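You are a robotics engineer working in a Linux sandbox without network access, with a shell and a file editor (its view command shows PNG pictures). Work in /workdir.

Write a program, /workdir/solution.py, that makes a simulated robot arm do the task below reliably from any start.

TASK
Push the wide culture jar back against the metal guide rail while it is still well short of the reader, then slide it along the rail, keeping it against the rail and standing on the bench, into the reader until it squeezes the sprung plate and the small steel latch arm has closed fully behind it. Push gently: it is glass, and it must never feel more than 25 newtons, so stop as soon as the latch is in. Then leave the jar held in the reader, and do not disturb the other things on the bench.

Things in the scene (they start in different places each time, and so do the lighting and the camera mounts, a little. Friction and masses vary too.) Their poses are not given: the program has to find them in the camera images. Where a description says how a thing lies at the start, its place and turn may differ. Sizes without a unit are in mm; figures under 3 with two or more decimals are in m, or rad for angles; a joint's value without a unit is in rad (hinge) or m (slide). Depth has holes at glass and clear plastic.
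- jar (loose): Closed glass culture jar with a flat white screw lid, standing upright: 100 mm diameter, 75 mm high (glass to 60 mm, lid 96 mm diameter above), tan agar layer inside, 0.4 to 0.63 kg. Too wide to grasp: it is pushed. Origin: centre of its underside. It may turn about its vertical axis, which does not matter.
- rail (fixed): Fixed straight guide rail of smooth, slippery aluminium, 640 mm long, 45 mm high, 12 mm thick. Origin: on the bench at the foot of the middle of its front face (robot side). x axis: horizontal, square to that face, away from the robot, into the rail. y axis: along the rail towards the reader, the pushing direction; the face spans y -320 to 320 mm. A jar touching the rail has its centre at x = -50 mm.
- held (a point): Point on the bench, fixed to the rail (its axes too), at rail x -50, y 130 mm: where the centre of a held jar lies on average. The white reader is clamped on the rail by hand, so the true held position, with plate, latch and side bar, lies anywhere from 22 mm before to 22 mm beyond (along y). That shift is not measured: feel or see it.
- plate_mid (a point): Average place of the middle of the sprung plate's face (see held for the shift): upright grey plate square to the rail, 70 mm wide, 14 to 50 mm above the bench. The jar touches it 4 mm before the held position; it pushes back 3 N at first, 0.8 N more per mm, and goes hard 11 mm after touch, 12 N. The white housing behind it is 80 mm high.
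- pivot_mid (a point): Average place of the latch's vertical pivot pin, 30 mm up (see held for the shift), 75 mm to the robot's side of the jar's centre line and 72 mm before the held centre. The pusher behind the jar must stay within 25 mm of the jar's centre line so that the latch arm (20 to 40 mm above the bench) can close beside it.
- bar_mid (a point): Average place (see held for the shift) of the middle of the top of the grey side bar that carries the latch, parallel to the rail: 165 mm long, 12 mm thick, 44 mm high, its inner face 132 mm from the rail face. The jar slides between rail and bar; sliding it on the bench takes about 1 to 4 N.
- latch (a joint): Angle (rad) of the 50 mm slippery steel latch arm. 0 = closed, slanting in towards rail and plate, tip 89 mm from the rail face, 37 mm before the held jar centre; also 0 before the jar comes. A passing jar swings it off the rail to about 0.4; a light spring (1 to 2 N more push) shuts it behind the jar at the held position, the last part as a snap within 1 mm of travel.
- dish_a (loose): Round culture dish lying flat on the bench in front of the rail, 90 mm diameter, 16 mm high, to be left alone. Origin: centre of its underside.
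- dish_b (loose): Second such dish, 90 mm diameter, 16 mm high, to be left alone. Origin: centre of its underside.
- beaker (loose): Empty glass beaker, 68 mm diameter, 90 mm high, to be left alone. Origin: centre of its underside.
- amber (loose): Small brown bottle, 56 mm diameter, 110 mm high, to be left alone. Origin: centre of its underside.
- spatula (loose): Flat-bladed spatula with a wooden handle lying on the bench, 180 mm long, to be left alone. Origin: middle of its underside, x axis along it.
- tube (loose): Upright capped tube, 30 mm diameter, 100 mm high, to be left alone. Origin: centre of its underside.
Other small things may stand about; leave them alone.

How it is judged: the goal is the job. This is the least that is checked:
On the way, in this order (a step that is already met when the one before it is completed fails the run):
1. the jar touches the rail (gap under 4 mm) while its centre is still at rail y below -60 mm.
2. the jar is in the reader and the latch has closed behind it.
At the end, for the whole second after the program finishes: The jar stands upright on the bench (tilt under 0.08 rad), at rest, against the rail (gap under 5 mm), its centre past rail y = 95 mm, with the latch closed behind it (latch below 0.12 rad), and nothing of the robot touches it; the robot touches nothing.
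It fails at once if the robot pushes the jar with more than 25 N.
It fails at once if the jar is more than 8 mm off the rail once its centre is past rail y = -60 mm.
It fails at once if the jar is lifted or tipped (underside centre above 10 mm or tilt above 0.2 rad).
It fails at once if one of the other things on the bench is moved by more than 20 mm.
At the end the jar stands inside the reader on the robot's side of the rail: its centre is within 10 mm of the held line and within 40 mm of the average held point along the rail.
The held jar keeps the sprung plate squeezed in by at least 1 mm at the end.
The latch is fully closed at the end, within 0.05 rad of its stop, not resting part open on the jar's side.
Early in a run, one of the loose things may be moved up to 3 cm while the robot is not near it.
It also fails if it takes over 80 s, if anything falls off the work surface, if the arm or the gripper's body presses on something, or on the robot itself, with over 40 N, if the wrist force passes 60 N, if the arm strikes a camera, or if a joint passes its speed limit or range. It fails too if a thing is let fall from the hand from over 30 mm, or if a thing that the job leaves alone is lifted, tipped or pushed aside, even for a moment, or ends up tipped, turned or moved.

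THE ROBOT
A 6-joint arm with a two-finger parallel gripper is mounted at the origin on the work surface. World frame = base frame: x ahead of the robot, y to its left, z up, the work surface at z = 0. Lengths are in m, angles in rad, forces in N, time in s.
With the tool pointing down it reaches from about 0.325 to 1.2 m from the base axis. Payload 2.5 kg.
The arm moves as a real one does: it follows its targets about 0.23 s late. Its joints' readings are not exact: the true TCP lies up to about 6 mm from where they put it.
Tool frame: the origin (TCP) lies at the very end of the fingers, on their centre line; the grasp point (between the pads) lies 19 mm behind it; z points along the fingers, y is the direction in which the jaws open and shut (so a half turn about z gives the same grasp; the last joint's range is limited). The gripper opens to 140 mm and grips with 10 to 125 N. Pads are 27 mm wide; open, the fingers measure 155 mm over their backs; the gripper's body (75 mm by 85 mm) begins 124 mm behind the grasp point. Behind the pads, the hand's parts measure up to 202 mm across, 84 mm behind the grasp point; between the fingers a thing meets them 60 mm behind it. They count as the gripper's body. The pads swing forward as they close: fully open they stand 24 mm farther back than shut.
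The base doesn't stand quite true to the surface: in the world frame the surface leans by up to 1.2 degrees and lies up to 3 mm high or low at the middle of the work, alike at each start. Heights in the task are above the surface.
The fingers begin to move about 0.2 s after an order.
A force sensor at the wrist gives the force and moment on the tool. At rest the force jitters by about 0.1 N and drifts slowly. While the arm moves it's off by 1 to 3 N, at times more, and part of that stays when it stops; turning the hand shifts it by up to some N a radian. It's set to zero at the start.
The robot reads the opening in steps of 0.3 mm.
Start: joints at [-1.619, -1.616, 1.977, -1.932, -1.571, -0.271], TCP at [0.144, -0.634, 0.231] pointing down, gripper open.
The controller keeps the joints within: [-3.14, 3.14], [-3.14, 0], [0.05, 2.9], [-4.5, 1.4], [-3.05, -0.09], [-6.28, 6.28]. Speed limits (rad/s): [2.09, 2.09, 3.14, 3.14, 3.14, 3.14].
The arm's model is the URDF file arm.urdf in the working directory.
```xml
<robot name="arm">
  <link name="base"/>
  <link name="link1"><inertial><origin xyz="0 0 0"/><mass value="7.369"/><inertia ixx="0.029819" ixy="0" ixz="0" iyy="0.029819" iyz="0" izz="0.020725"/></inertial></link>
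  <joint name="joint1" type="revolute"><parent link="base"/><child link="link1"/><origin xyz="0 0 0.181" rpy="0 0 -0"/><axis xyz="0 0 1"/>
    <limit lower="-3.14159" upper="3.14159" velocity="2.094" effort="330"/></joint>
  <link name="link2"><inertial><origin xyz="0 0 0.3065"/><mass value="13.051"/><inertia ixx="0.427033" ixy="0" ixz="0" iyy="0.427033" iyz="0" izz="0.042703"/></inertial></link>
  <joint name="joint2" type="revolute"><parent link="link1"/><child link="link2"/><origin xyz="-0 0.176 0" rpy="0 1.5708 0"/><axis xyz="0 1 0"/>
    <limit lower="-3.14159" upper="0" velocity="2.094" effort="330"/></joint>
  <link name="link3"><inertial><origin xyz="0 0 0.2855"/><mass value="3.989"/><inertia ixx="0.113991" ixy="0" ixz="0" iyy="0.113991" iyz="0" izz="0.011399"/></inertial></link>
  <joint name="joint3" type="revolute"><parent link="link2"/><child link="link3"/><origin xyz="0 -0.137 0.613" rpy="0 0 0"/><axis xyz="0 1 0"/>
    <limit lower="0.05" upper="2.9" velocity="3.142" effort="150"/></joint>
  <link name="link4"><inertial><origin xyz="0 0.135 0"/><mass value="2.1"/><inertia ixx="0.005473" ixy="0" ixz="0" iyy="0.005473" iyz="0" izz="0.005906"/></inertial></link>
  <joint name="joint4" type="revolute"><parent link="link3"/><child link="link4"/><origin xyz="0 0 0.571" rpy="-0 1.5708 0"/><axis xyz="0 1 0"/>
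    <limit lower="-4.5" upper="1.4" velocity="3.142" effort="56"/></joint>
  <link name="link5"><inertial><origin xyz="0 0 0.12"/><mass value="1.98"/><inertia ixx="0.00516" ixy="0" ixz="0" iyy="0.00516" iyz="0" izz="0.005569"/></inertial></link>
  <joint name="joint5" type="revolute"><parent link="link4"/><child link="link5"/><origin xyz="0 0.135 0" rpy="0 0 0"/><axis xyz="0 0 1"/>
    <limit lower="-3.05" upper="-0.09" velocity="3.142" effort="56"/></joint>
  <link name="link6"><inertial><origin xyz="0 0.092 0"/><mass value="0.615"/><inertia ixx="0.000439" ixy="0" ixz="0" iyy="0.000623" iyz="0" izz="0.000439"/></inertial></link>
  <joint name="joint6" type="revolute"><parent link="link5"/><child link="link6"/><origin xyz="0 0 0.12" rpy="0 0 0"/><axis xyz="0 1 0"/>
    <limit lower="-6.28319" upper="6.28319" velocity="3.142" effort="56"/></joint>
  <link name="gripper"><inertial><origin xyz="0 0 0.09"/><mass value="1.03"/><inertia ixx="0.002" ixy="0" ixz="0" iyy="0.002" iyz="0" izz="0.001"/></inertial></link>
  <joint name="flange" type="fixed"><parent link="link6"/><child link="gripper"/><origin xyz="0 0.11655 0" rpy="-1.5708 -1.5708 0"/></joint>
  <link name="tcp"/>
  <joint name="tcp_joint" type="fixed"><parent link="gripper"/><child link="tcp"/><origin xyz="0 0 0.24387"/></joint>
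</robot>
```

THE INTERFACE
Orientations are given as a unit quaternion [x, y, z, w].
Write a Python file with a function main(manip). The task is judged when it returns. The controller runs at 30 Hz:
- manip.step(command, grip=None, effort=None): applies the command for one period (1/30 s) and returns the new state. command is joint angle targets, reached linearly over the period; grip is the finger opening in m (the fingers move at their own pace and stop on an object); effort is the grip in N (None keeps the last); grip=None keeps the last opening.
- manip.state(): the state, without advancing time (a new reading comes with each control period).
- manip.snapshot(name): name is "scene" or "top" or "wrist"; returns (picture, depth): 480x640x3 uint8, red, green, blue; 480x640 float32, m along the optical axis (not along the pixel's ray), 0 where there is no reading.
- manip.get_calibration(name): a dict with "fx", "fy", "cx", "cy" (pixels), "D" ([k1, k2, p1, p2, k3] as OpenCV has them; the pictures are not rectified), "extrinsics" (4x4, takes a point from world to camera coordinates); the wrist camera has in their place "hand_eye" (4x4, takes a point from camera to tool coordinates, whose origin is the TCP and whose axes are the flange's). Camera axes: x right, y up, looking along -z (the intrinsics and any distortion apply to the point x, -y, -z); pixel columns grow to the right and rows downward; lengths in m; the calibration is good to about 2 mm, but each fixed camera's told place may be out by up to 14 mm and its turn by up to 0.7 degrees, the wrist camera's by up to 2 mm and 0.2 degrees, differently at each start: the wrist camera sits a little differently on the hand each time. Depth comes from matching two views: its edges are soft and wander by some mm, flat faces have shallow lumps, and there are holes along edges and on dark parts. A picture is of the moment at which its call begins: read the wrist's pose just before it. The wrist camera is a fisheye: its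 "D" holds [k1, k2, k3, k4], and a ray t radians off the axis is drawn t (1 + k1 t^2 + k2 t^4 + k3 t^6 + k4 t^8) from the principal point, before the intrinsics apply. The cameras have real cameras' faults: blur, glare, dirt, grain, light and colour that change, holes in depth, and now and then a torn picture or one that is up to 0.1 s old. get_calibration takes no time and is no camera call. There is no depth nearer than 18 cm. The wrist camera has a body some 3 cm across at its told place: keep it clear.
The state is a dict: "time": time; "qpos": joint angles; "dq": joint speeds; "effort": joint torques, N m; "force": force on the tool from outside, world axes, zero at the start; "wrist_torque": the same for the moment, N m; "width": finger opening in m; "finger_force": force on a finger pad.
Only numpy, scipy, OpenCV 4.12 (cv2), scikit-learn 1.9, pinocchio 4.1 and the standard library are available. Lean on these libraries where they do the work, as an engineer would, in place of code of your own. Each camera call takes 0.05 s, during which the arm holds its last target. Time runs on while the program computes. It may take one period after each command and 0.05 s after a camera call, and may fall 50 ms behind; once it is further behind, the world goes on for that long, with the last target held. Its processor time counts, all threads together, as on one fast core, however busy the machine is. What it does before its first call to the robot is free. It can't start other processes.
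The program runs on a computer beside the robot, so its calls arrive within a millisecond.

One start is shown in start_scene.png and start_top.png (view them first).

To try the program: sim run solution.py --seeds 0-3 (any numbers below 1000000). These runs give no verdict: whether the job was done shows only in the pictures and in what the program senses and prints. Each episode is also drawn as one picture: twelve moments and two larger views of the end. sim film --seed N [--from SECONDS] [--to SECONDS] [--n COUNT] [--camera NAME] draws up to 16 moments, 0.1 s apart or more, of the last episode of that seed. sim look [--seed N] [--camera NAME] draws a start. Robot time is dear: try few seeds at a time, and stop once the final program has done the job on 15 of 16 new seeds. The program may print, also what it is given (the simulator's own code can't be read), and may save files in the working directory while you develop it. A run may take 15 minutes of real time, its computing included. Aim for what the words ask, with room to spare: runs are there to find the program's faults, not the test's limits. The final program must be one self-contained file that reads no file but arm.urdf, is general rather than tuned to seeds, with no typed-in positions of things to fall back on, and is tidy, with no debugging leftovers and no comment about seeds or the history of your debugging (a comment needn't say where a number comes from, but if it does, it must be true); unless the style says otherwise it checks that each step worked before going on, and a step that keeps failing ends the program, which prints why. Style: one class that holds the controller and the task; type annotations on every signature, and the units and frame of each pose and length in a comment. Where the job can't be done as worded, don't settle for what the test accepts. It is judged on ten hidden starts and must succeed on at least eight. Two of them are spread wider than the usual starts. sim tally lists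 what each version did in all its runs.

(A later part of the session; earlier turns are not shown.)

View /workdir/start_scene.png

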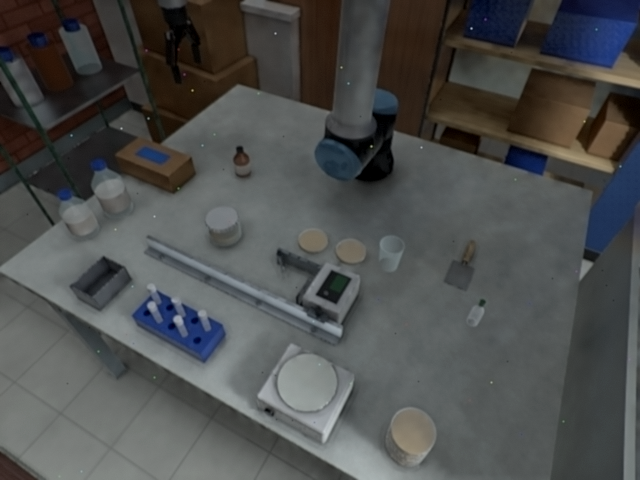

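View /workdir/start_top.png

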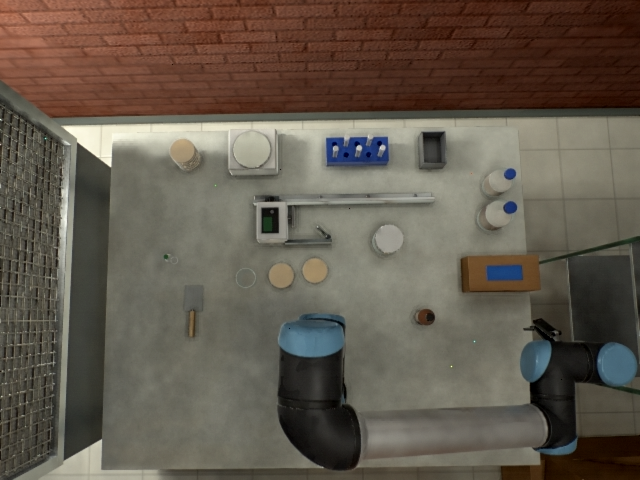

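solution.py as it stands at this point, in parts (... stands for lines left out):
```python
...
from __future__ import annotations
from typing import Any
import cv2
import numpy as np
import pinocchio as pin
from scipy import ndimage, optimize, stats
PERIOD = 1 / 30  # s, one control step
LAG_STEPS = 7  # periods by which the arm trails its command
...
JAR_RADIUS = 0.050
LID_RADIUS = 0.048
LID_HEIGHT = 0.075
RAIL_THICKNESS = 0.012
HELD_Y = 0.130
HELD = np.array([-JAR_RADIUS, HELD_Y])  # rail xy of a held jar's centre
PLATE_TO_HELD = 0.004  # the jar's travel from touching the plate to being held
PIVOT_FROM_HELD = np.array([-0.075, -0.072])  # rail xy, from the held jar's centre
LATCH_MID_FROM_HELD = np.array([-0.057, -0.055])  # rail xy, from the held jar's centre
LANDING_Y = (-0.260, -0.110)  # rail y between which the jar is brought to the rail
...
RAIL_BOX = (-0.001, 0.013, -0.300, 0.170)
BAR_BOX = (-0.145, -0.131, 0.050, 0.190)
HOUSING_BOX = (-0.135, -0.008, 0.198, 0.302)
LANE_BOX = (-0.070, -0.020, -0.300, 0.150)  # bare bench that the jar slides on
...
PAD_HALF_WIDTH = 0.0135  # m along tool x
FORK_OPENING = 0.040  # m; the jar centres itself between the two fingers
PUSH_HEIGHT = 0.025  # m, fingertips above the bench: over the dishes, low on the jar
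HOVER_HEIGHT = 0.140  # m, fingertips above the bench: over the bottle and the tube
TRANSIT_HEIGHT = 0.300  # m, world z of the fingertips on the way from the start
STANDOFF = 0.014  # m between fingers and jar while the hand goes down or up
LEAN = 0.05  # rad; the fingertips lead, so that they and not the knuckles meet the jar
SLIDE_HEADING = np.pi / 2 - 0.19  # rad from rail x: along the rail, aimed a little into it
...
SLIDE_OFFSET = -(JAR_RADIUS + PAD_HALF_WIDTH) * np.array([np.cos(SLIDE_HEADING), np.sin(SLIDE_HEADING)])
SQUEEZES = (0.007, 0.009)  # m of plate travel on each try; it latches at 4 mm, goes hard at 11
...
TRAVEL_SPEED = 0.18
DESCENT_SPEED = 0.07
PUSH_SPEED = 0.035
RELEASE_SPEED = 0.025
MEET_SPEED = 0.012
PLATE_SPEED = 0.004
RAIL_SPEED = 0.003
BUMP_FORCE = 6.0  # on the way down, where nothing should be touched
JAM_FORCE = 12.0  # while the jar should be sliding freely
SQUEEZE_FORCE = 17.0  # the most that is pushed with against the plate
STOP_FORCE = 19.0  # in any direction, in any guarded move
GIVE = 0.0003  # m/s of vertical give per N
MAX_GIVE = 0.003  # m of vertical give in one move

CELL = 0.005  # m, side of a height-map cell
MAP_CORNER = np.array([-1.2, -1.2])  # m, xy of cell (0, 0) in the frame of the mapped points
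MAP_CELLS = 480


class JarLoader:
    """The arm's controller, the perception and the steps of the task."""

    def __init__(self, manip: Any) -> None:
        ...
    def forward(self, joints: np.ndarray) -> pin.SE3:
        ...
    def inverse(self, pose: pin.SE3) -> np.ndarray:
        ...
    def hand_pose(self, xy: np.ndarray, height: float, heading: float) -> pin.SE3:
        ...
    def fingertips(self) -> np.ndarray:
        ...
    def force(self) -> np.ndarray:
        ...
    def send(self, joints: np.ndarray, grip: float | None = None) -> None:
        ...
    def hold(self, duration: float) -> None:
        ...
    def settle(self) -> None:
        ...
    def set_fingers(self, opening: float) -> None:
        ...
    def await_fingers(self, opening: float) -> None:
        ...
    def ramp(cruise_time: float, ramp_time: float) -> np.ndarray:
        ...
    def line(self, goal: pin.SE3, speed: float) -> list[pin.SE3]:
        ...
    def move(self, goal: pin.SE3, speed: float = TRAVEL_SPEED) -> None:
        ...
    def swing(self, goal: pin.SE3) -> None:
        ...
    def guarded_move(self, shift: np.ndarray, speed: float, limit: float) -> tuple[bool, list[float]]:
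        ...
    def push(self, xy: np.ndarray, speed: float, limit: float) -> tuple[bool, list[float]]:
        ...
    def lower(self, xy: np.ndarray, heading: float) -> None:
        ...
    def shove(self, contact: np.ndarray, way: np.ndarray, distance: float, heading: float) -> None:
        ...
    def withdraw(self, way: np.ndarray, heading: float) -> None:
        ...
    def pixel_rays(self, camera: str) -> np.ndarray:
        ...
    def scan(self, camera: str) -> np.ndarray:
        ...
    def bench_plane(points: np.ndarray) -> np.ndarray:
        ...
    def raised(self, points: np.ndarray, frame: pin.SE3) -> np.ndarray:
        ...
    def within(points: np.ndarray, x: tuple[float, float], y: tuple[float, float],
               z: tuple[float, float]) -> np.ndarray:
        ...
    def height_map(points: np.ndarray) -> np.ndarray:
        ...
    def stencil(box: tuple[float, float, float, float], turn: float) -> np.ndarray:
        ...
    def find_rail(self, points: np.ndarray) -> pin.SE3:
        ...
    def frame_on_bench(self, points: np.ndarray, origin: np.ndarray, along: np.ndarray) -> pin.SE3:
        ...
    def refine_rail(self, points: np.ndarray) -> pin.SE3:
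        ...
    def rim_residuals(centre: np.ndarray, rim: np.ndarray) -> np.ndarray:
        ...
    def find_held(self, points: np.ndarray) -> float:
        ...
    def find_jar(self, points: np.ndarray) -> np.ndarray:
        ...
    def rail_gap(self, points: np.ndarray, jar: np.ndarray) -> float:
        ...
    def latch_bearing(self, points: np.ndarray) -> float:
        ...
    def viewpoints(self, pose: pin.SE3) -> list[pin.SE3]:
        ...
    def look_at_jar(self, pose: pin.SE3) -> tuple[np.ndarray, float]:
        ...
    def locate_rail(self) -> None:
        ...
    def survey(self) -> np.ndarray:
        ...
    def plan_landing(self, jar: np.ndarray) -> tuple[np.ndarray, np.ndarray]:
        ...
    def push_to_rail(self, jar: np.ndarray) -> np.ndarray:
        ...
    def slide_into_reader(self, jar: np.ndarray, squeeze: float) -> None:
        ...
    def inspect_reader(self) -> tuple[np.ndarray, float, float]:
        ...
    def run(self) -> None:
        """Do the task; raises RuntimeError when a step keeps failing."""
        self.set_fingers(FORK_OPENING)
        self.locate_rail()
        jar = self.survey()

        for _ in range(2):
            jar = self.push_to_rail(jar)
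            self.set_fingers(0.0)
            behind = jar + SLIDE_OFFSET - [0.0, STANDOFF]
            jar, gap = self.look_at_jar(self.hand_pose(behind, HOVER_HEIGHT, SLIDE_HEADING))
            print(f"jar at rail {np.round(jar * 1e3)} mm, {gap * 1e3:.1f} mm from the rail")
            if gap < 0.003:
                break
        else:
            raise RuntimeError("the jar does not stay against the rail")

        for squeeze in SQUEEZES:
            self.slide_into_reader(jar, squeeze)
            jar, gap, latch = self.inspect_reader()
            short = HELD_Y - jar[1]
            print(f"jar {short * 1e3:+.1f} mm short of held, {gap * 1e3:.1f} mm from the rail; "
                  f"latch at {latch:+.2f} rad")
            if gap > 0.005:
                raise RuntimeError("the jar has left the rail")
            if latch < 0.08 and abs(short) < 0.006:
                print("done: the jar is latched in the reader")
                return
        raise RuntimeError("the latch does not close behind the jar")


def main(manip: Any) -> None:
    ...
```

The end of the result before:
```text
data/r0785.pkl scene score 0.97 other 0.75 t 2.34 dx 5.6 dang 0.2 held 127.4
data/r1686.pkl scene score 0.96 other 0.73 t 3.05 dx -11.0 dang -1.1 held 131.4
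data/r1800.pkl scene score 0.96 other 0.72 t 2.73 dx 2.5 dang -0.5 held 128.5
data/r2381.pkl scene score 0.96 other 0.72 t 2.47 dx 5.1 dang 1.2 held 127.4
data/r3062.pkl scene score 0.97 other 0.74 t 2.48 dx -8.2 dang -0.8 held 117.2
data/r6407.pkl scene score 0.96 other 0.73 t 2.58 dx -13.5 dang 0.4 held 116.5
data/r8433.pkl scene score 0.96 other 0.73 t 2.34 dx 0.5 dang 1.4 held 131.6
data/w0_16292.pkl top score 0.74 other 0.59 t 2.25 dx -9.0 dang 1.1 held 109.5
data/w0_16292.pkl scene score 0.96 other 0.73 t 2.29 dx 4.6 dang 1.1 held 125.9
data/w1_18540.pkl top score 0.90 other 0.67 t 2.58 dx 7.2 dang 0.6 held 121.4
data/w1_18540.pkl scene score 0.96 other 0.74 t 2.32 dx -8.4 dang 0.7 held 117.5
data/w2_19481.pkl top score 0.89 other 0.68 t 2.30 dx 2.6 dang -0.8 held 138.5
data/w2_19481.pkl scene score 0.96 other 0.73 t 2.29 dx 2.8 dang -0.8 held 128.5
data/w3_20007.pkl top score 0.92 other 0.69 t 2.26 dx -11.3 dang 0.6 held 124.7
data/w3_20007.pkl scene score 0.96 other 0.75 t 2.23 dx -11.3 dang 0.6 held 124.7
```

```bash
cd /workdir; sed -i 's/MAP_CORNER = np.array(\[-1.2, -1.2\])/MAP_CORNER = np.array([-0.45, -0.8])/; s/MAP_CELLS = 480/MAP_CELLS = 320/' solution.py
(cat solution.py; echo 'SQUEEZES=(0.003,0.009)'; cat wrap.py) > devA.py
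(cat solution.py; cat <<'E'
_fj=JarLoader.find_jar; _pl=JarLoader.plan_landing; N=[0,0]
def fj(s,p):
    N[0]+=1
    if N[0]==1: raise LookupError('FORCED hidden')
    return _fj(s,p)
def pl(s,j):
    N[1]+=1; l,w=_pl(s,j); return (l-.018*w,w) if N[1]==1 else (l,w)
JarLoader.find_jar=fj; JarLoader.plan_landing=pl
LANDING_Y=(-0.26,-0.18)
E
cat wrap.py) > devB.py; sim run devA.py --seeds 8; sim run devB.py --seeds 4
```

```text
seed 8: ran (69.68 s, 1.08 s of it while the program computed)
  peaks (forces smoothed over 0.04 s; joint_speed as a share of its limit): {'wrist_N': 12.38, 'joint_speed': 0.4}
  printed:
    jar at rail [-121. -203.] mm
    rail felt +3.3 mm from where it was seen; sliding takes 0.8 N
    jar at rail [ -49. -204.] mm, -0.7 mm from the rail
    plate felt +0.8 mm from where it was seen; squeezed 2.5 mm with 4.9 N
    jar +1.6 mm short of held, -0.7 mm from the rail; latch at +0.10 rad
    plate felt +3.4 mm from where it was seen; squeezed 8.0 mm with 12.3 N
    jar +0.5 mm short of held, -1.0 mm from the rail; latch at -0.01 rad
    done: the jar is latched in the reader
    tag 1379 t 68.2 rail [0.528 0.158 0.01 ] 2.9
seed 8 drawn, picture: /workdir/pics/film_13_8.png
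1 run
seed 4: ran (71.46 s, 0.61 s of it while the program computed)
  peaks (forces smoothed over 0.04 s; joint_speed as a share of its limit): {'wrist_N': 9.16, 'joint_speed': 0.41}
  printed:
    from over the reader FORCED hidden; looking in front of the rail's open stretch
    jar at rail [-124. -155.] mm
    the rail was not felt
    jar at rail [ -59. -178.] mm, 7.3 mm from the rail
    jar at rail [ -58. -176.] mm
    rail felt +0.4 mm from where it was seen; sliding takes 0.9 N
    jar at rail [ -51. -181.] mm, -0.1 mm from the rail
    plate felt -0.0 mm from where it was seen; squeezed 6.2 mm with 9.1 N
    jar +0.5 mm short of held, -0.8 mm from the rail; latch at -0.00 rad
    done: the jar is latched in the reader
    tag 1686 t 70.0 rail [0.601 0.05  0.004] -4.9
seed 4 drawn, picture: /workdir/pics/film_14_4.png
1 run
```

```bash
cd /workdir; sed -i 's/if latch < 0.08 and/if latch < 0.05 and/; s/SQUEEZE_FORCE = 17.0/SQUEEZE_FORCE = 15.0/; s/STOP_FORCE = 19.0/STOP_FORCE = 18.0/' solution.py; cat solution.py; awk 'length>105{print FILENAME": "FNR": "length}' solution.py
```

View /workdir/pics/film_13_8.png

```text
"""Push the culture jar against the guide rail, then slide it into the reader until it latches.

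Lengths are in m, angles in rad, forces in N and times in s. Frames:
  world: the robot's base frame.
  rail:  origin at the foot of the rail's front face, x into the rail, y along it towards the
         reader, z up from the bench. y is reckoned from the reader: a held jar is at HELD_Y, so
         the origin lies within 22 mm of the middle of the rail.
  tool:  origin at the fingertips, z along the fingers, y across the jaws. The jar is pushed
         along tool x, with the narrow side of the fingers; the wrist camera is on that side.
"""
from __future__ import annotations

from typing import Any

import cv2
import numpy as np
import pinocchio as pin
from scipy import ndimage, optimize, stats

PERIOD = 1 / 30  # s, one control step
LAG_STEPS = 7  # periods by which the arm trails its command

# The things on the bench (m).
JAR_RADIUS = 0.050
LID_RADIUS = 0.048
LID_HEIGHT = 0.075
RAIL_THICKNESS = 0.012
HELD_Y = 0.130
HELD = np.array([-JAR_RADIUS, HELD_Y])  # rail xy of a held jar's centre
PLATE_TO_HELD = 0.004  # the jar's travel from touching the plate to being held
PIVOT_FROM_HELD = np.array([-0.075, -0.072])  # rail xy, from the held jar's centre
LATCH_MID_FROM_HELD = np.array([-0.057, -0.055])  # rail xy, from the held jar's centre
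LANDING_Y = (-0.260, -0.110)  # rail y between which the jar is brought to the rail
# Outlines from above: rail x from, x to, y from, y to.
RAIL_BOX = (-0.001, 0.013, -0.300, 0.170)
BAR_BOX = (-0.145, -0.131, 0.050, 0.190)
HOUSING_BOX = (-0.135, -0.008, 0.198, 0.302)
LANE_BOX = (-0.070, -0.020, -0.300, 0.150)  # bare bench that the jar slides on

# The hand.
PAD_HALF_WIDTH = 0.0135  # m along tool x
FORK_OPENING = 0.040  # m; the jar centres itself between the two fingers
PUSH_HEIGHT = 0.025  # m, fingertips above the bench: over the dishes, low on the jar
HOVER_HEIGHT = 0.140  # m, fingertips above the bench: over the bottle and the tube
TRANSIT_HEIGHT = 0.300  # m, world z of the fingertips on the way from the start
STANDOFF = 0.014  # m between fingers and jar while the hand goes down or up
LEAN = 0.05  # rad; the fingertips lead, so that they and not the knuckles meet the jar
SLIDE_HEADING = np.pi / 2 - 0.19  # rad from rail x: along the rail, aimed a little into it
# m, rail xy of the shut fingertips from the centre of the sliding jar
SLIDE_OFFSET = -(JAR_RADIUS + PAD_HALF_WIDTH) * np.array([np.cos(SLIDE_HEADING), np.sin(SLIDE_HEADING)])
SQUEEZES = (0.007, 0.009)  # m of plate travel on each try; it latches at 4 mm, goes hard at 11

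# Speeds (m/s) and forces (N).
TRAVEL_SPEED = 0.18
DESCENT_SPEED = 0.07
PUSH_SPEED = 0.035
RELEASE_SPEED = 0.025
MEET_SPEED = 0.012
PLATE_SPEED = 0.004
RAIL_SPEED = 0.003
BUMP_FORCE = 6.0  # on the way down, where nothing should be touched
JAM_FORCE = 12.0  # while the jar should be sliding freely
SQUEEZE_FORCE = 15.0  # the most that is pushed with against the plate
STOP_FORCE = 18.0  # in any direction, in any guarded move
GIVE = 0.0003  # m/s of vertical give per N
MAX_GIVE = 0.003  # m of vertical give in one move

CELL = 0.005  # m, side of a height-map cell
MAP_CORNER = np.array([-0.45, -0.8])  # m, xy of cell (0, 0) in the frame of the mapped points
MAP_CELLS = 320


class JarLoader:
    """The arm's controller, the perception and the steps of the task."""

    def __init__(self, manip: Any) -> None:
        self.manip = manip
        self.model = pin.buildModelFromUrdf("arm.urdf")
        self.data = self.model.createData()
        self.tcp = self.model.getFrameId("tcp")
        self.calibration = {n: manip.get_calibration(n) for n in ("scene", "top", "wrist")}
        self.rays = {n: self.pixel_rays(n) for n in self.calibration}
        self.state = manip.state()
        self.command = np.array(self.state["qpos"])  # rad, the last joint targets
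        self.force_zero = np.zeros(3)  # N, world axes
        self.rail = pin.SE3.Identity()  # m, pose of the rail in the world, once found
        self.survey_pose = pin.SE3.Identity()  # m, tool in the world, camera over the latch
        self.latch_shut = 0.0  # rad about rail z, bearing of the closed latch arm
        self.sliding_force = 3.0  # N that it takes to slide the jar; measured while pushing

    # ---------------------------------------------------------------- kinematics and motion

    def forward(self, joints: np.ndarray) -> pin.SE3:
        """The tool's pose in the world (m) for joint angles (rad)."""
        pin.framesForwardKinematics(self.model, self.data, np.asarray(joints))
        return self.data.oMf[self.tcp].copy()

    def inverse(self, pose: pin.SE3) -> np.ndarray:
        """The joint angles (rad) next to the last command for a tool pose in the world (m)."""
        joints = self.command.copy()
        for _ in range(100):
            error = pin.log6(self.forward(joints).actInv(pose)).vector
            if np.linalg.norm(error) < 1e-6:
                if np.all((joints > self.model.lowerPositionLimit)
                          & (joints < self.model.upperPositionLimit)):
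                    return joints
                break
            jacobian = pin.computeFrameJacobian(self.model, self.data, joints, self.tcp, pin.LOCAL)
            change = np.linalg.lstsq(jacobian, error, rcond=None)[0]
            joints += change / max(1.0, np.abs(change).max() / 0.2)
        raise RuntimeError(f"the arm cannot reach {np.round(pose.translation, 3)}")

    def hand_pose(self, xy: np.ndarray, height: float, heading: float) -> pin.SE3:
        """The tool's pose in the world with the fingertips at rail xy and height (m), pointing
        down, with tool x turned by heading (rad) from rail x."""
        turn = pin.rpy.rpyToMatrix(np.pi, -LEAN, heading)
        return self.rail * pin.SE3(turn, np.array([xy[0], xy[1], height]))

    def fingertips(self) -> np.ndarray:
        """Where the joint readings put the fingertips (m, rail frame)."""
        return self.rail.actInv(self.forward(self.state["qpos"]).translation)

    def force(self) -> np.ndarray:
        """The force on the tool since the last tare (N, rail axes)."""
        return (self.state["force"] - self.force_zero) @ self.rail.rotation

    def send(self, joints: np.ndarray, grip: float | None = None) -> None:
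        """Command joint angles (rad) and a finger opening (m) for one period."""
        self.command = joints
        self.state = self.manip.step(joints, grip)

    def hold(self, duration: float) -> None:
        """Keep the last command for a duration (s)."""
        for _ in range(round(duration / PERIOD)):
            self.send(self.command)

    def settle(self) -> None:
        """Wait for the arm to catch up with its command, then zero the force."""
        self.hold(0.45)
        readings = []
        for _ in range(6):
            self.send(self.command)
            readings.append(self.state["force"])
        self.force_zero = np.mean(readings, axis=0)

    def set_fingers(self, opening: float) -> None:
        """Order a finger opening (m); the fingers get there while the arm goes on."""
        self.state = self.manip.step(self.command, opening, 40.0)

    def await_fingers(self, opening: float) -> None:
        """Wait until the fingers stand at an opening (m)."""
        for _ in range(90):
            if abs(self.state["width"] - opening) < 0.003:
                return
            self.send(self.command)
        raise RuntimeError(f"the fingers did not reach an opening of {opening * 1e3:.0f} mm")

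    @staticmethod
    def ramp(cruise_time: float, ramp_time: float) -> np.ndarray:
        """The share of a move done after each period: cruise_time (s) is what it would take at
        full speed, ramp_time (s) how long speeding up and slowing down each take."""
        speeds = np.convolve(np.ones(int(cruise_time / PERIOD) + 1),
                             np.hanning(round(ramp_time / PERIOD) + 3)[1:-1])
        return np.cumsum(speeds) / speeds.sum()

    def line(self, goal: pin.SE3, speed: float) -> list[pin.SE3]:
        """Tool poses in the world, one per period, straight to goal (m) at a speed (m/s)."""
        start = self.forward(self.command)
        shift = goal.translation - start.translation
        turn = pin.log3(start.rotation.T @ goal.rotation)
        cruise_time = max(np.linalg.norm(shift) / speed, np.linalg.norm(turn) / 1.2)
        shares = self.ramp(cruise_time, 0.5 if speed > PUSH_SPEED else 0.2)
        return [pin.SE3(start.rotation @ pin.exp3(s * turn), start.translation + s * shift)
                for s in shares]

    def move(self, goal: pin.SE3, speed: float = TRAVEL_SPEED) -> None:
        """Move the tool through free space straight to goal (m, world) at a speed (m/s)."""
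        for pose in self.line(goal, speed):
            self.send(self.inverse(pose))

    def swing(self, goal: pin.SE3) -> None:
        """Move the tool to goal (m, world) along a straight line in joint space."""
        start, end = self.command, self.inverse(goal)
        for share in self.ramp(np.abs(end - start).max() / 0.8, 0.8):
            self.send(start + share * (end - start))

    def guarded_move(self, shift: np.ndarray, speed: float, limit: float) -> tuple[bool, list[float]]:
        """Move the tool by shift (m, rail axes) at a speed (m/s), stopping short if the force
        against the motion passes limit (N). Returns whether it stopped short, and those forces.

        The hand gives way vertically, so the pads neither press the jar down nor lift it."""
        goal = self.forward(self.command)
        goal.translation += self.rail.rotation @ shift
        direction = shift / max(np.linalg.norm(shift), 1e-9)
        rise, forces = 0.0, []
        for pose in self.line(goal, speed) + [goal] * LAG_STEPS:
            self.send(self.inverse(pin.SE3(pose.rotation, pose.translation + [0.0, 0.0, rise])))
            force = self.force()
            rise = np.clip(rise + GIVE * force[2] * PERIOD, -MAX_GIVE, MAX_GIVE)
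            forces.append(float(-force @ direction))
            if np.mean(forces[-2:]) > limit or np.linalg.norm(force) > STOP_FORCE:
                self.send(np.array(self.state["qpos"]))
                return True, forces
        return False, forces

    def push(self, xy: np.ndarray, speed: float, limit: float) -> tuple[bool, list[float]]:
        """A guarded move of the fingertips along the bench to rail xy (m), at a speed (m/s)
        and with a force limit (N)."""
        start = self.rail.actInv(self.forward(self.command).translation)
        return self.guarded_move(np.r_[xy - start[:2], 0.0], speed, limit)

    def lower(self, xy: np.ndarray, heading: float) -> None:
        """Bring the fingertips down to pushing height at rail xy (m) and heading (rad)."""
        above = self.hand_pose(xy, HOVER_HEIGHT, heading)
        self.move(above)
        self.settle()
        down = np.array([0.0, 0.0, PUSH_HEIGHT - HOVER_HEIGHT])
        if self.guarded_move(down, DESCENT_SPEED, BUMP_FORCE)[0]:
            self.move(above)
            raise RuntimeError("the fingers met something on the way down behind the jar")
        self.settle()

    def shove(self, contact: np.ndarray, way: np.ndarray, distance: float, heading: float) -> None:
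        """Come down behind the jar, meet it slowly and push it a distance (m) along the unit
        vector way (rail xy). contact (m, rail xy) is where the fingertips just touch it, at
        heading (rad)."""
        self.lower(contact - STANDOFF * way, heading)
        for travel, speed in ((min(0.004, distance), MEET_SPEED), (distance, PUSH_SPEED)):
            jammed, forces = self.push(contact + travel * way, speed, JAM_FORCE)
            if jammed:
                self.withdraw(way, heading)
                raise RuntimeError("the jar jammed where it should slide freely")
        if distance > 0.008:
            self.sliding_force = float(np.median(forces[-12:]))

    def withdraw(self, way: np.ndarray, heading: float) -> None:
        """Back off the jar against the unit vector way (rail xy) at heading (rad), then rise."""
        x, y, height = self.fingertips()
        xy = np.array([x, y]) - (STANDOFF + 0.006) * way
        self.move(self.hand_pose(xy, height, heading), RELEASE_SPEED)
        self.move(self.hand_pose(xy, HOVER_HEIGHT, heading))

    # ---------------------------------------------------------------- perception

    def pixel_rays(self, camera: str) -> np.ndarray:
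        """For each pixel, the point that it sees at 1 m depth (m, camera frame)."""
        c = self.calibration[camera]
        matrix = np.array([[c["fx"], 0, c["cx"]], [0, c["fy"], c["cy"]], [0, 0, 1]])
        pixels = np.dstack(np.meshgrid(np.arange(640.0), np.arange(480.0))).reshape(-1, 1, 2)
        undistort = cv2.fisheye.undistortPoints if camera == "wrist" else cv2.undistortPoints
        flat = undistort(pixels, matrix, np.asarray(c["D"], float)).reshape(480, 640, 2)
        return np.dstack([flat[..., 0], -flat[..., 1], -np.ones((480, 640))])

    def scan(self, camera: str) -> np.ndarray:
        """The points (m, world) that a camera sees: the median of three depth pictures."""
        if camera == "wrist":
            self.hold(0.6)
            pose = self.forward(self.state["qpos"]).homogeneous @ self.calibration[camera]["hand_eye"]
        else:
            pose = np.linalg.inv(self.calibration[camera]["extrinsics"])
        a, b, c = (self.manip.snapshot(camera)[1] for _ in range(3))
        depth = np.maximum(np.minimum(a, b), np.minimum(np.maximum(a, b), c))
        seen = depth > 0
        return (self.rays[camera][seen] * depth[seen, None]) @ pose[:3, :3].T + pose[:3, 3]

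    @staticmethod
    def bench_plane(points: np.ndarray) -> np.ndarray:
        """(a, b, c) of the bench z = a x + b y + c among points (m, world or rail frame)."""
        near = points[::7]
        near = near[(np.abs(near[:, 2]) < 0.05) & (np.hypot(near[:, 0], near[:, 1]) < 0.9)]
        if len(near) < 500:
            raise LookupError("too little of the bench has depth")
        terms = np.c_[near[:, :2], np.ones(len(near))]
        plane = np.array([0.0, 0.0, np.median(near[:, 2])])
        for tolerance in (0.02, 0.012, 0.008, 0.005, 0.004):
            flat = np.abs(terms @ plane - near[:, 2]) < tolerance
            plane = np.linalg.lstsq(terms[flat], near[flat, 2], rcond=None)[0]
        return plane

    def raised(self, points: np.ndarray, frame: pin.SE3) -> np.ndarray:
        """Those of points (m, world) that stand above the bench, with xy (m) in frame and z (m)
        measured from the bench as it lies in this same scan."""
        local = (points - frame.translation) @ frame.rotation
        plane = self.bench_plane(local)
        local[:, 2] -= local[:, :2] @ plane[:2] + plane[2]
        return local[local[:, 2] > 0.008]

    @staticmethod
    def within(points: np.ndarray, x: tuple[float, float], y: tuple[float, float],
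               z: tuple[float, float]) -> np.ndarray:
< truncated lines 291-305 >
... float, float, float], turn: float) -> np.ndarray:
        """Map cells of total weight 1 about the rail's origin that cover a box (m, rail x from,
        x to, y from, y to), for a rail turned by turn (rad) about world z."""
        u, v = np.mgrid[-70:71, -70:71] * CELL
        x, y = u * np.cos(turn) + v * np.sin(turn), v * np.cos(turn) - u * np.sin(turn)
        inside = (x > box[0]) & (x < box[1]) & (y > box[2]) & (y < box[3])
        return inside / inside.sum()

    def find_rail(self, points: np.ndarray) -> pin.SE3:
        """The rail's pose in the world (m), to about 2 cm, by matching the outline of rail,
        side bar and housing to the heights of points (m, world)."""
        heights = self.height_map(self.raised(points, pin.SE3.Identity()))
        heights = ndimage.grey_closing(heights, size=3)
        low = ((heights > 0.025) & (heights < 0.06)).astype(np.float32)
        tall = ((heights > 0.065) & (heights < 0.1)).astype(np.float32)
        best = 0.0
        for turn in np.radians(np.arange(-45, 45.1, 1.5)):
            rail, bar, lane, housing = (self.stencil(box, turn)
                                        for box in (RAIL_BOX, BAR_BOX, LANE_BOX, HOUSING_BOX))
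            match = (cv2.filter2D(low, -1, 0.45 * rail + 0.2 * bar - 0.45 * lane)
                     + cv2.filter2D(tall, -1, 0.35 * housing))
            if match.max() > best:
                best, along = match.max(), np.array([-np.sin(turn), np.cos(turn)])
                origin = np.array(np.unravel_index(match.argmax(), match.shape)) * CELL + MAP_CORNER
        if best < 0.6:
            raise LookupError("rail and reader are not to be seen")
        return self.frame_on_bench(points, origin, along)

    def frame_on_bench(self, points: np.ndarray, origin: np.ndarray, along: np.ndarray) -> pin.SE3:
        """A frame lying on the bench seen in points (m, world), given its origin (m, world xy)
        and the direction of its y axis (world xy)."""
        plane = self.bench_plane(points)
        up = np.array([-plane[0], -plane[1], 1.0])
        forth = np.r_[along, plane[:2] @ along]
        axes = np.column_stack([np.cross(forth, up), forth, up])
        return pin.SE3(axes / np.linalg.norm(axes, axis=0), np.r_[origin, plane @ np.r_[origin, 1]])

    def refine_rail(self, points: np.ndarray) -> pin.SE3:
        """The rail's pose in the world (m), corrected by its front face in points (m, world)."""
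        rough = self.frame_on_bench(points, self.rail.translation[:2], self.rail.rotation[:2, 1])
        face = self.within(self.raised(points, rough), (-0.045, 0.045), (-0.30, 0.11), (0.010, 0.033))
        stretch = np.floor(face[:, 1] / 0.015)
        stretches = [face[stretch == i] for i in np.unique(stretch)]
        fronts = np.array([np.median(s[s[:, 0] < np.percentile(s[:, 0], 20) + 0.005], axis=0)
                           for s in stretches if len(s) >= 6]).reshape(-1, 3)
        if len(fronts) < 12:
            raise LookupError("too little of the rail's face has depth")
        slope, shift = stats.siegelslopes(fronts[:, 0], fronts[:, 1])
        fronts = fronts[np.abs(fronts[:, 0] - slope * fronts[:, 1] - shift) < 0.003]
        if len(fronts) < 12:
            raise LookupError("the rail's face does not look straight")
        slope, shift = np.polyfit(fronts[:, 1], fronts[:, 0], 1)
        return rough * pin.SE3(pin.rpy.rpyToMatrix(0.0, 0.0, -np.arctan(slope)),
                               np.array([shift, 0.0, 0.0]))

    @staticmethod
    def rim_residuals(centre: np.ndarray, rim: np.ndarray) -> np.ndarray:
        """How far (m) points xy (m) lie outside a lid about a centre (m, same frame)."""
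        return np.linalg.norm(rim - centre, axis=1) - LID_RADIUS

    def find_held(self, points: np.ndarray) -> float:
        """The rail y (m) of a held jar's centre, from the plate among points (m, rail frame)."""
        housing = self.within(points, (-0.12, -0.02), (HELD_Y - 0.02, HELD_Y + 0.20), (0.055, 0.09))
        if len(housing) < 100:
            raise LookupError("the reader's housing has no depth")
        wall = np.percentile(housing[:, 1], 5)
        plate = self.within(points, (-0.078, -0.022), (wall - 0.04, wall - 0.01), (0.016, 0.046))
        if len(plate) < 25:
            raise LookupError("the sprung plate has no depth")
        face_y = np.median(plate[plate[:, 1] < np.percentile(plate[:, 1], 10) + 0.006, 1])
        return float(face_y - JAR_RADIUS + PLATE_TO_HELD)

    def find_jar(self, points: np.ndarray) -> np.ndarray:
        """The jar's centre (m, rail xy), from its lid among points (m, rail frame)."""
        level = self.within(points, (-0.40, 0.005), (-0.45, HELD_Y + JAR_RADIUS + 0.008),
                            (LID_HEIGHT - 0.006, LID_HEIGHT + 0.005))
        radii = np.hypot(*np.mgrid[-14:15, -14:15]) * CELL
        disc, ring = radii < LID_RADIUS, (radii > LID_RADIUS + CELL) & (radii < 14 * CELL)
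        match = cv2.filter2D((self.height_map(level) > 0).astype(np.float32), -1,
                             disc / disc.sum() - ring / ring.sum())
        if match.max() < 0.35:
            raise LookupError("the jar's lid is not to be seen")
        centre = np.array(np.unravel_index(match.argmax(), match.shape)) * CELL + MAP_CORNER
        for margin in (0.015, 0.005):
            lid = level[self.rim_residuals(centre, level[:, :2]) < margin, :2]
            bearings = np.arctan2(*(lid - centre).T)
            sectors = np.floor(bearings / (2 * np.pi) * 36).astype(int) % 36
            outermost = ndimage.maximum_position(self.rim_residuals(centre, lid), sectors,
                                                 np.unique(sectors))
            rim = lid[np.ravel(outermost)]
            fit = optimize.least_squares(self.rim_residuals, centre, args=(rim,),
                                         loss="cauchy", f_scale=0.002)
            centre = fit.x
        if np.sum(np.abs(fit.fun) < 0.004) < 22:
            raise LookupError("too little of the lid's rim has depth")
        return centre

    def rail_gap(self, points: np.ndarray, jar: np.ndarray) -> float:
        """The gap (m) between the rail among points (m, rail frame) and a jar (m, rail xy)."""
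        top = self.within(points, (-0.008, 0.020), (jar[1] - 0.12, jar[1] + 0.04), (0.041, 0.050))
        if len(top) < 30:
            raise LookupError("the rail has no depth beside the jar")
        middle = np.mean(np.percentile(top[:, 0], [10, 90]))
        return float(middle - RAIL_THICKNESS / 2 - JAR_RADIUS - jar[0])

    def latch_bearing(self, points: np.ndarray) -> float:
        """The latch arm's bearing from its pivot (rad from rail x), among points (m, rail frame)."""
        arm = points[np.abs(points[:, 2] - 0.038) < 0.008, :2] - (HELD + PIVOT_FROM_HELD)
        radius, bearing = np.hypot(*arm.T), np.arctan2(arm[:, 1], arm[:, 0])
        on_arm = (radius > 0.022) & (radius < 0.044) & (bearing > 0.4) & (bearing < 1.35)
        if on_arm.sum() < 12:
            raise LookupError("the latch arm has no depth")
        return float(np.median(bearing[on_arm]))

    def viewpoints(self, pose: pin.SE3) -> list[pin.SE3]:
        """A tool pose (m, world) and others near it, for when glare hides something from it."""
        shifts = ((0, 0, 0), (-0.02, -0.05, 0), (0.02, 0.04, 0.03), (-0.03, -0.02, 0.08))  # m, rail axes
        return [pin.SE3(pose.rotation, pose.translation + self.rail.rotation @ s) for s in shifts]

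    def look_at_jar(self, pose: pin.SE3) -> tuple[np.ndarray, float]:
        """The jar's centre (m, rail xy) and gap to the rail (m), from a tool pose (m, world)."""
        for viewpoint in self.viewpoints(pose):
            self.move(viewpoint)
            try:
                points = self.raised(self.scan("wrist"), self.rail)
                jar = self.find_jar(points)
                return jar, self.rail_gap(points, jar)
            except LookupError as error:
                print(f"looking again: {error}")
        raise RuntimeError("the jar could not be measured from above")

    # ---------------------------------------------------------------- the task

    def locate_rail(self) -> None:
        """Find the rail roughly with the fixed cameras."""
        for camera in ("scene", "top") * 2:
            try:
                self.rail = self.find_rail(self.scan(camera))
                return
            except LookupError as error:
                print(f"{camera} camera: {error}")
        raise RuntimeError("neither fixed camera shows the rail")

    def survey(self) -> np.ndarray:
        """Measure rail, reader and latch from above the latch. Returns where to look for the
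        jar (m, rail xy)."""
        camera = self.calibration["wrist"]["hand_eye"][:2, 3] * [1, -1]  # m, rail xy from the tool
        pose = self.hand_pose(HELD + LATCH_MID_FROM_HELD - camera, HOVER_HEIGHT, 0.0)
        start, above = self.forward(self.command), pose.copy()
        start.translation[2] = above.translation[2] = TRANSIT_HEIGHT
        self.move(start)
        self.swing(above)
        for viewpoint in self.viewpoints(pose):
            self.move(viewpoint)
            try:
                scan = self.scan("wrist")
                rail = self.refine_rail(scan)
                held_y = self.find_held(self.raised(scan, rail))
                rail.translation += (held_y - HELD_Y) * rail.rotation[:, 1]
                points = self.raised(scan, rail)
                self.latch_shut = self.latch_bearing(points)
            except LookupError as error:
                print(f"looking again: {error}")
            else:
                self.rail, self.survey_pose = rail, viewpoint
                break
        else:
            raise RuntimeError("rail and reader could not be measured from above")
        try:
            return self.find_jar(points)
        except LookupError as error:
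            print(f"from over the reader {error}; looking in front of the rail's open stretch")
            return np.array([-3 * JAR_RADIUS, np.mean(LANDING_Y)])

    def plan_landing(self, jar: np.ndarray) -> tuple[np.ndarray, np.ndarray]:
        """Where a jar (m, rail xy) is to meet the rail (m, rail xy), and the unit vector there."""
        sideways = np.clip(jar[1], *LANDING_Y) - jar[1]
        room = max(-JAR_RADIUS - jar[0], 0.002)
        way = np.array([room, np.clip(sideways, -room, room)])
        return np.array([-JAR_RADIUS, jar[1] + way[1]]), way / np.linalg.norm(way)

    def push_to_rail(self, jar: np.ndarray) -> np.ndarray:
        """Push a jar (m, rail xy) with the fingers a little apart until the rail is felt.
        Returns where it should then be (m, rail xy)."""
        reach = PAD_HALF_WIDTH + np.sqrt(JAR_RADIUS ** 2 - (FORK_OPENING / 2) ** 2)  # m, tool to jar
        self.set_fingers(FORK_OPENING)
        jar, _ = self.look_at_jar(self.hand_pose(jar - [reach + STANDOFF + 0.02, 0], HOVER_HEIGHT, 0.0))
        print(f"jar at rail {np.round(jar * 1e3)} mm")
        landing, way = self.plan_landing(jar)
        heading = float(np.arctan2(way[1], way[0]))
        self.await_fingers(FORK_OPENING)
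        self.shove(jar - reach * way, way, float((landing - jar) @ way) - 0.006, heading)
        seen = landing - reach * way  # m, rail xy of the fingertips as the jar meets the rail
        touched, _ = self.push(seen + 0.010 * way, RAIL_SPEED, self.sliding_force + 3.0)
        if touched:
            print(f"rail felt {(self.fingertips()[:2] - seen) @ way * 1e3:+.1f} mm from where it "
                  f"was seen; sliding takes {self.sliding_force:.1f} N")
        else:
            print("the rail was not felt")
        self.withdraw(way, heading)
        return landing

    def slide_into_reader(self, jar: np.ndarray, squeeze: float) -> None:
        """Slide a jar (m, rail xy) along the rail with shut fingers until the plate is felt,
        then on by squeeze (m)."""
        way = np.array([0.0, 1.0])
        contact = np.array([-JAR_RADIUS, jar[1]]) + SLIDE_OFFSET
        seen = HELD - PLATE_TO_HELD * way + SLIDE_OFFSET  # m, rail xy of the fingertips at first touch
        self.await_fingers(0.0)
        self.shove(contact, way, float(seen[1] - contact[1]) - 0.009, SLIDE_HEADING)
        touched, _ = self.push(seen + 0.008 * way, PLATE_SPEED, self.sliding_force + 1.5)
        if touched:
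            felt = self.fingertips()[1]
            _, forces = self.guarded_move(np.r_[squeeze * way, 0.0], PLATE_SPEED, SQUEEZE_FORCE)
            print(f"plate felt {(felt - seen[1]) * 1e3:+.1f} mm from where it was seen; "
                  f"squeezed {(self.fingertips()[1] - felt) * 1e3:.1f} mm with {max(forces):.1f} N")
        else:
            print("the plate was not felt")
        self.withdraw(way, SLIDE_HEADING)

    def inspect_reader(self) -> tuple[np.ndarray, float, float]:
        """The jar's centre (m, rail xy), its gap to the rail (m) and the latch's opening (rad)."""
        for viewpoint in self.viewpoints(self.survey_pose):
            self.move(viewpoint)
            try:
                points = self.raised(self.scan("wrist"), self.rail)
                jar = self.find_jar(points)
                return jar, self.rail_gap(points, jar), self.latch_bearing(points) - self.latch_shut
            except LookupError as error:
                print(f"looking again: {error}")
        raise RuntimeError("jar and latch could not be seen after the push")

    def run(self) -> None:
        """Do the task; raises RuntimeError when a step keeps failing."""
        self.set_fingers(FORK_OPENING)
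        self.locate_rail()
        jar = self.survey()

        for _ in range(2):
            jar = self.push_to_rail(jar)
            self.set_fingers(0.0)
            behind = jar + SLIDE_OFFSET - [0.0, STANDOFF]
            jar, gap = self.look_at_jar(self.hand_pose(behind, HOVER_HEIGHT, SLIDE_HEADING))
            print(f"jar at rail {np.round(jar * 1e3)} mm, {gap * 1e3:.1f} mm from the rail")
            if gap < 0.003:
                break
        else:
            raise RuntimeError("the jar does not stay against the rail")

        for squeeze in SQUEEZES:
            self.slide_into_reader(jar, squeeze)
            jar, gap, latch = self.inspect_reader()
            short = HELD_Y - jar[1]
            print(f"jar {short * 1e3:+.1f} mm short of held, {gap * 1e3:.1f} mm from the rail; "
                  f"latch at {latch:+.2f} rad")
            if gap > 0.005:
                raise RuntimeError("the jar has left the rail")
            if latch < 0.05 and abs(short) < 0.006:
                print("done: the jar is latched in the reader")
                return
        raise RuntimeError("the latch does not close behind the jar")


def main(manip: Any) -> None:
    """Run the task, and say why if it has to be given up."""
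    loader = JarLoader(manip)
    try:
        loader.run()
    except RuntimeError as error:
        print(f"gave up: {error}")
        loader.hold(0.5)
```

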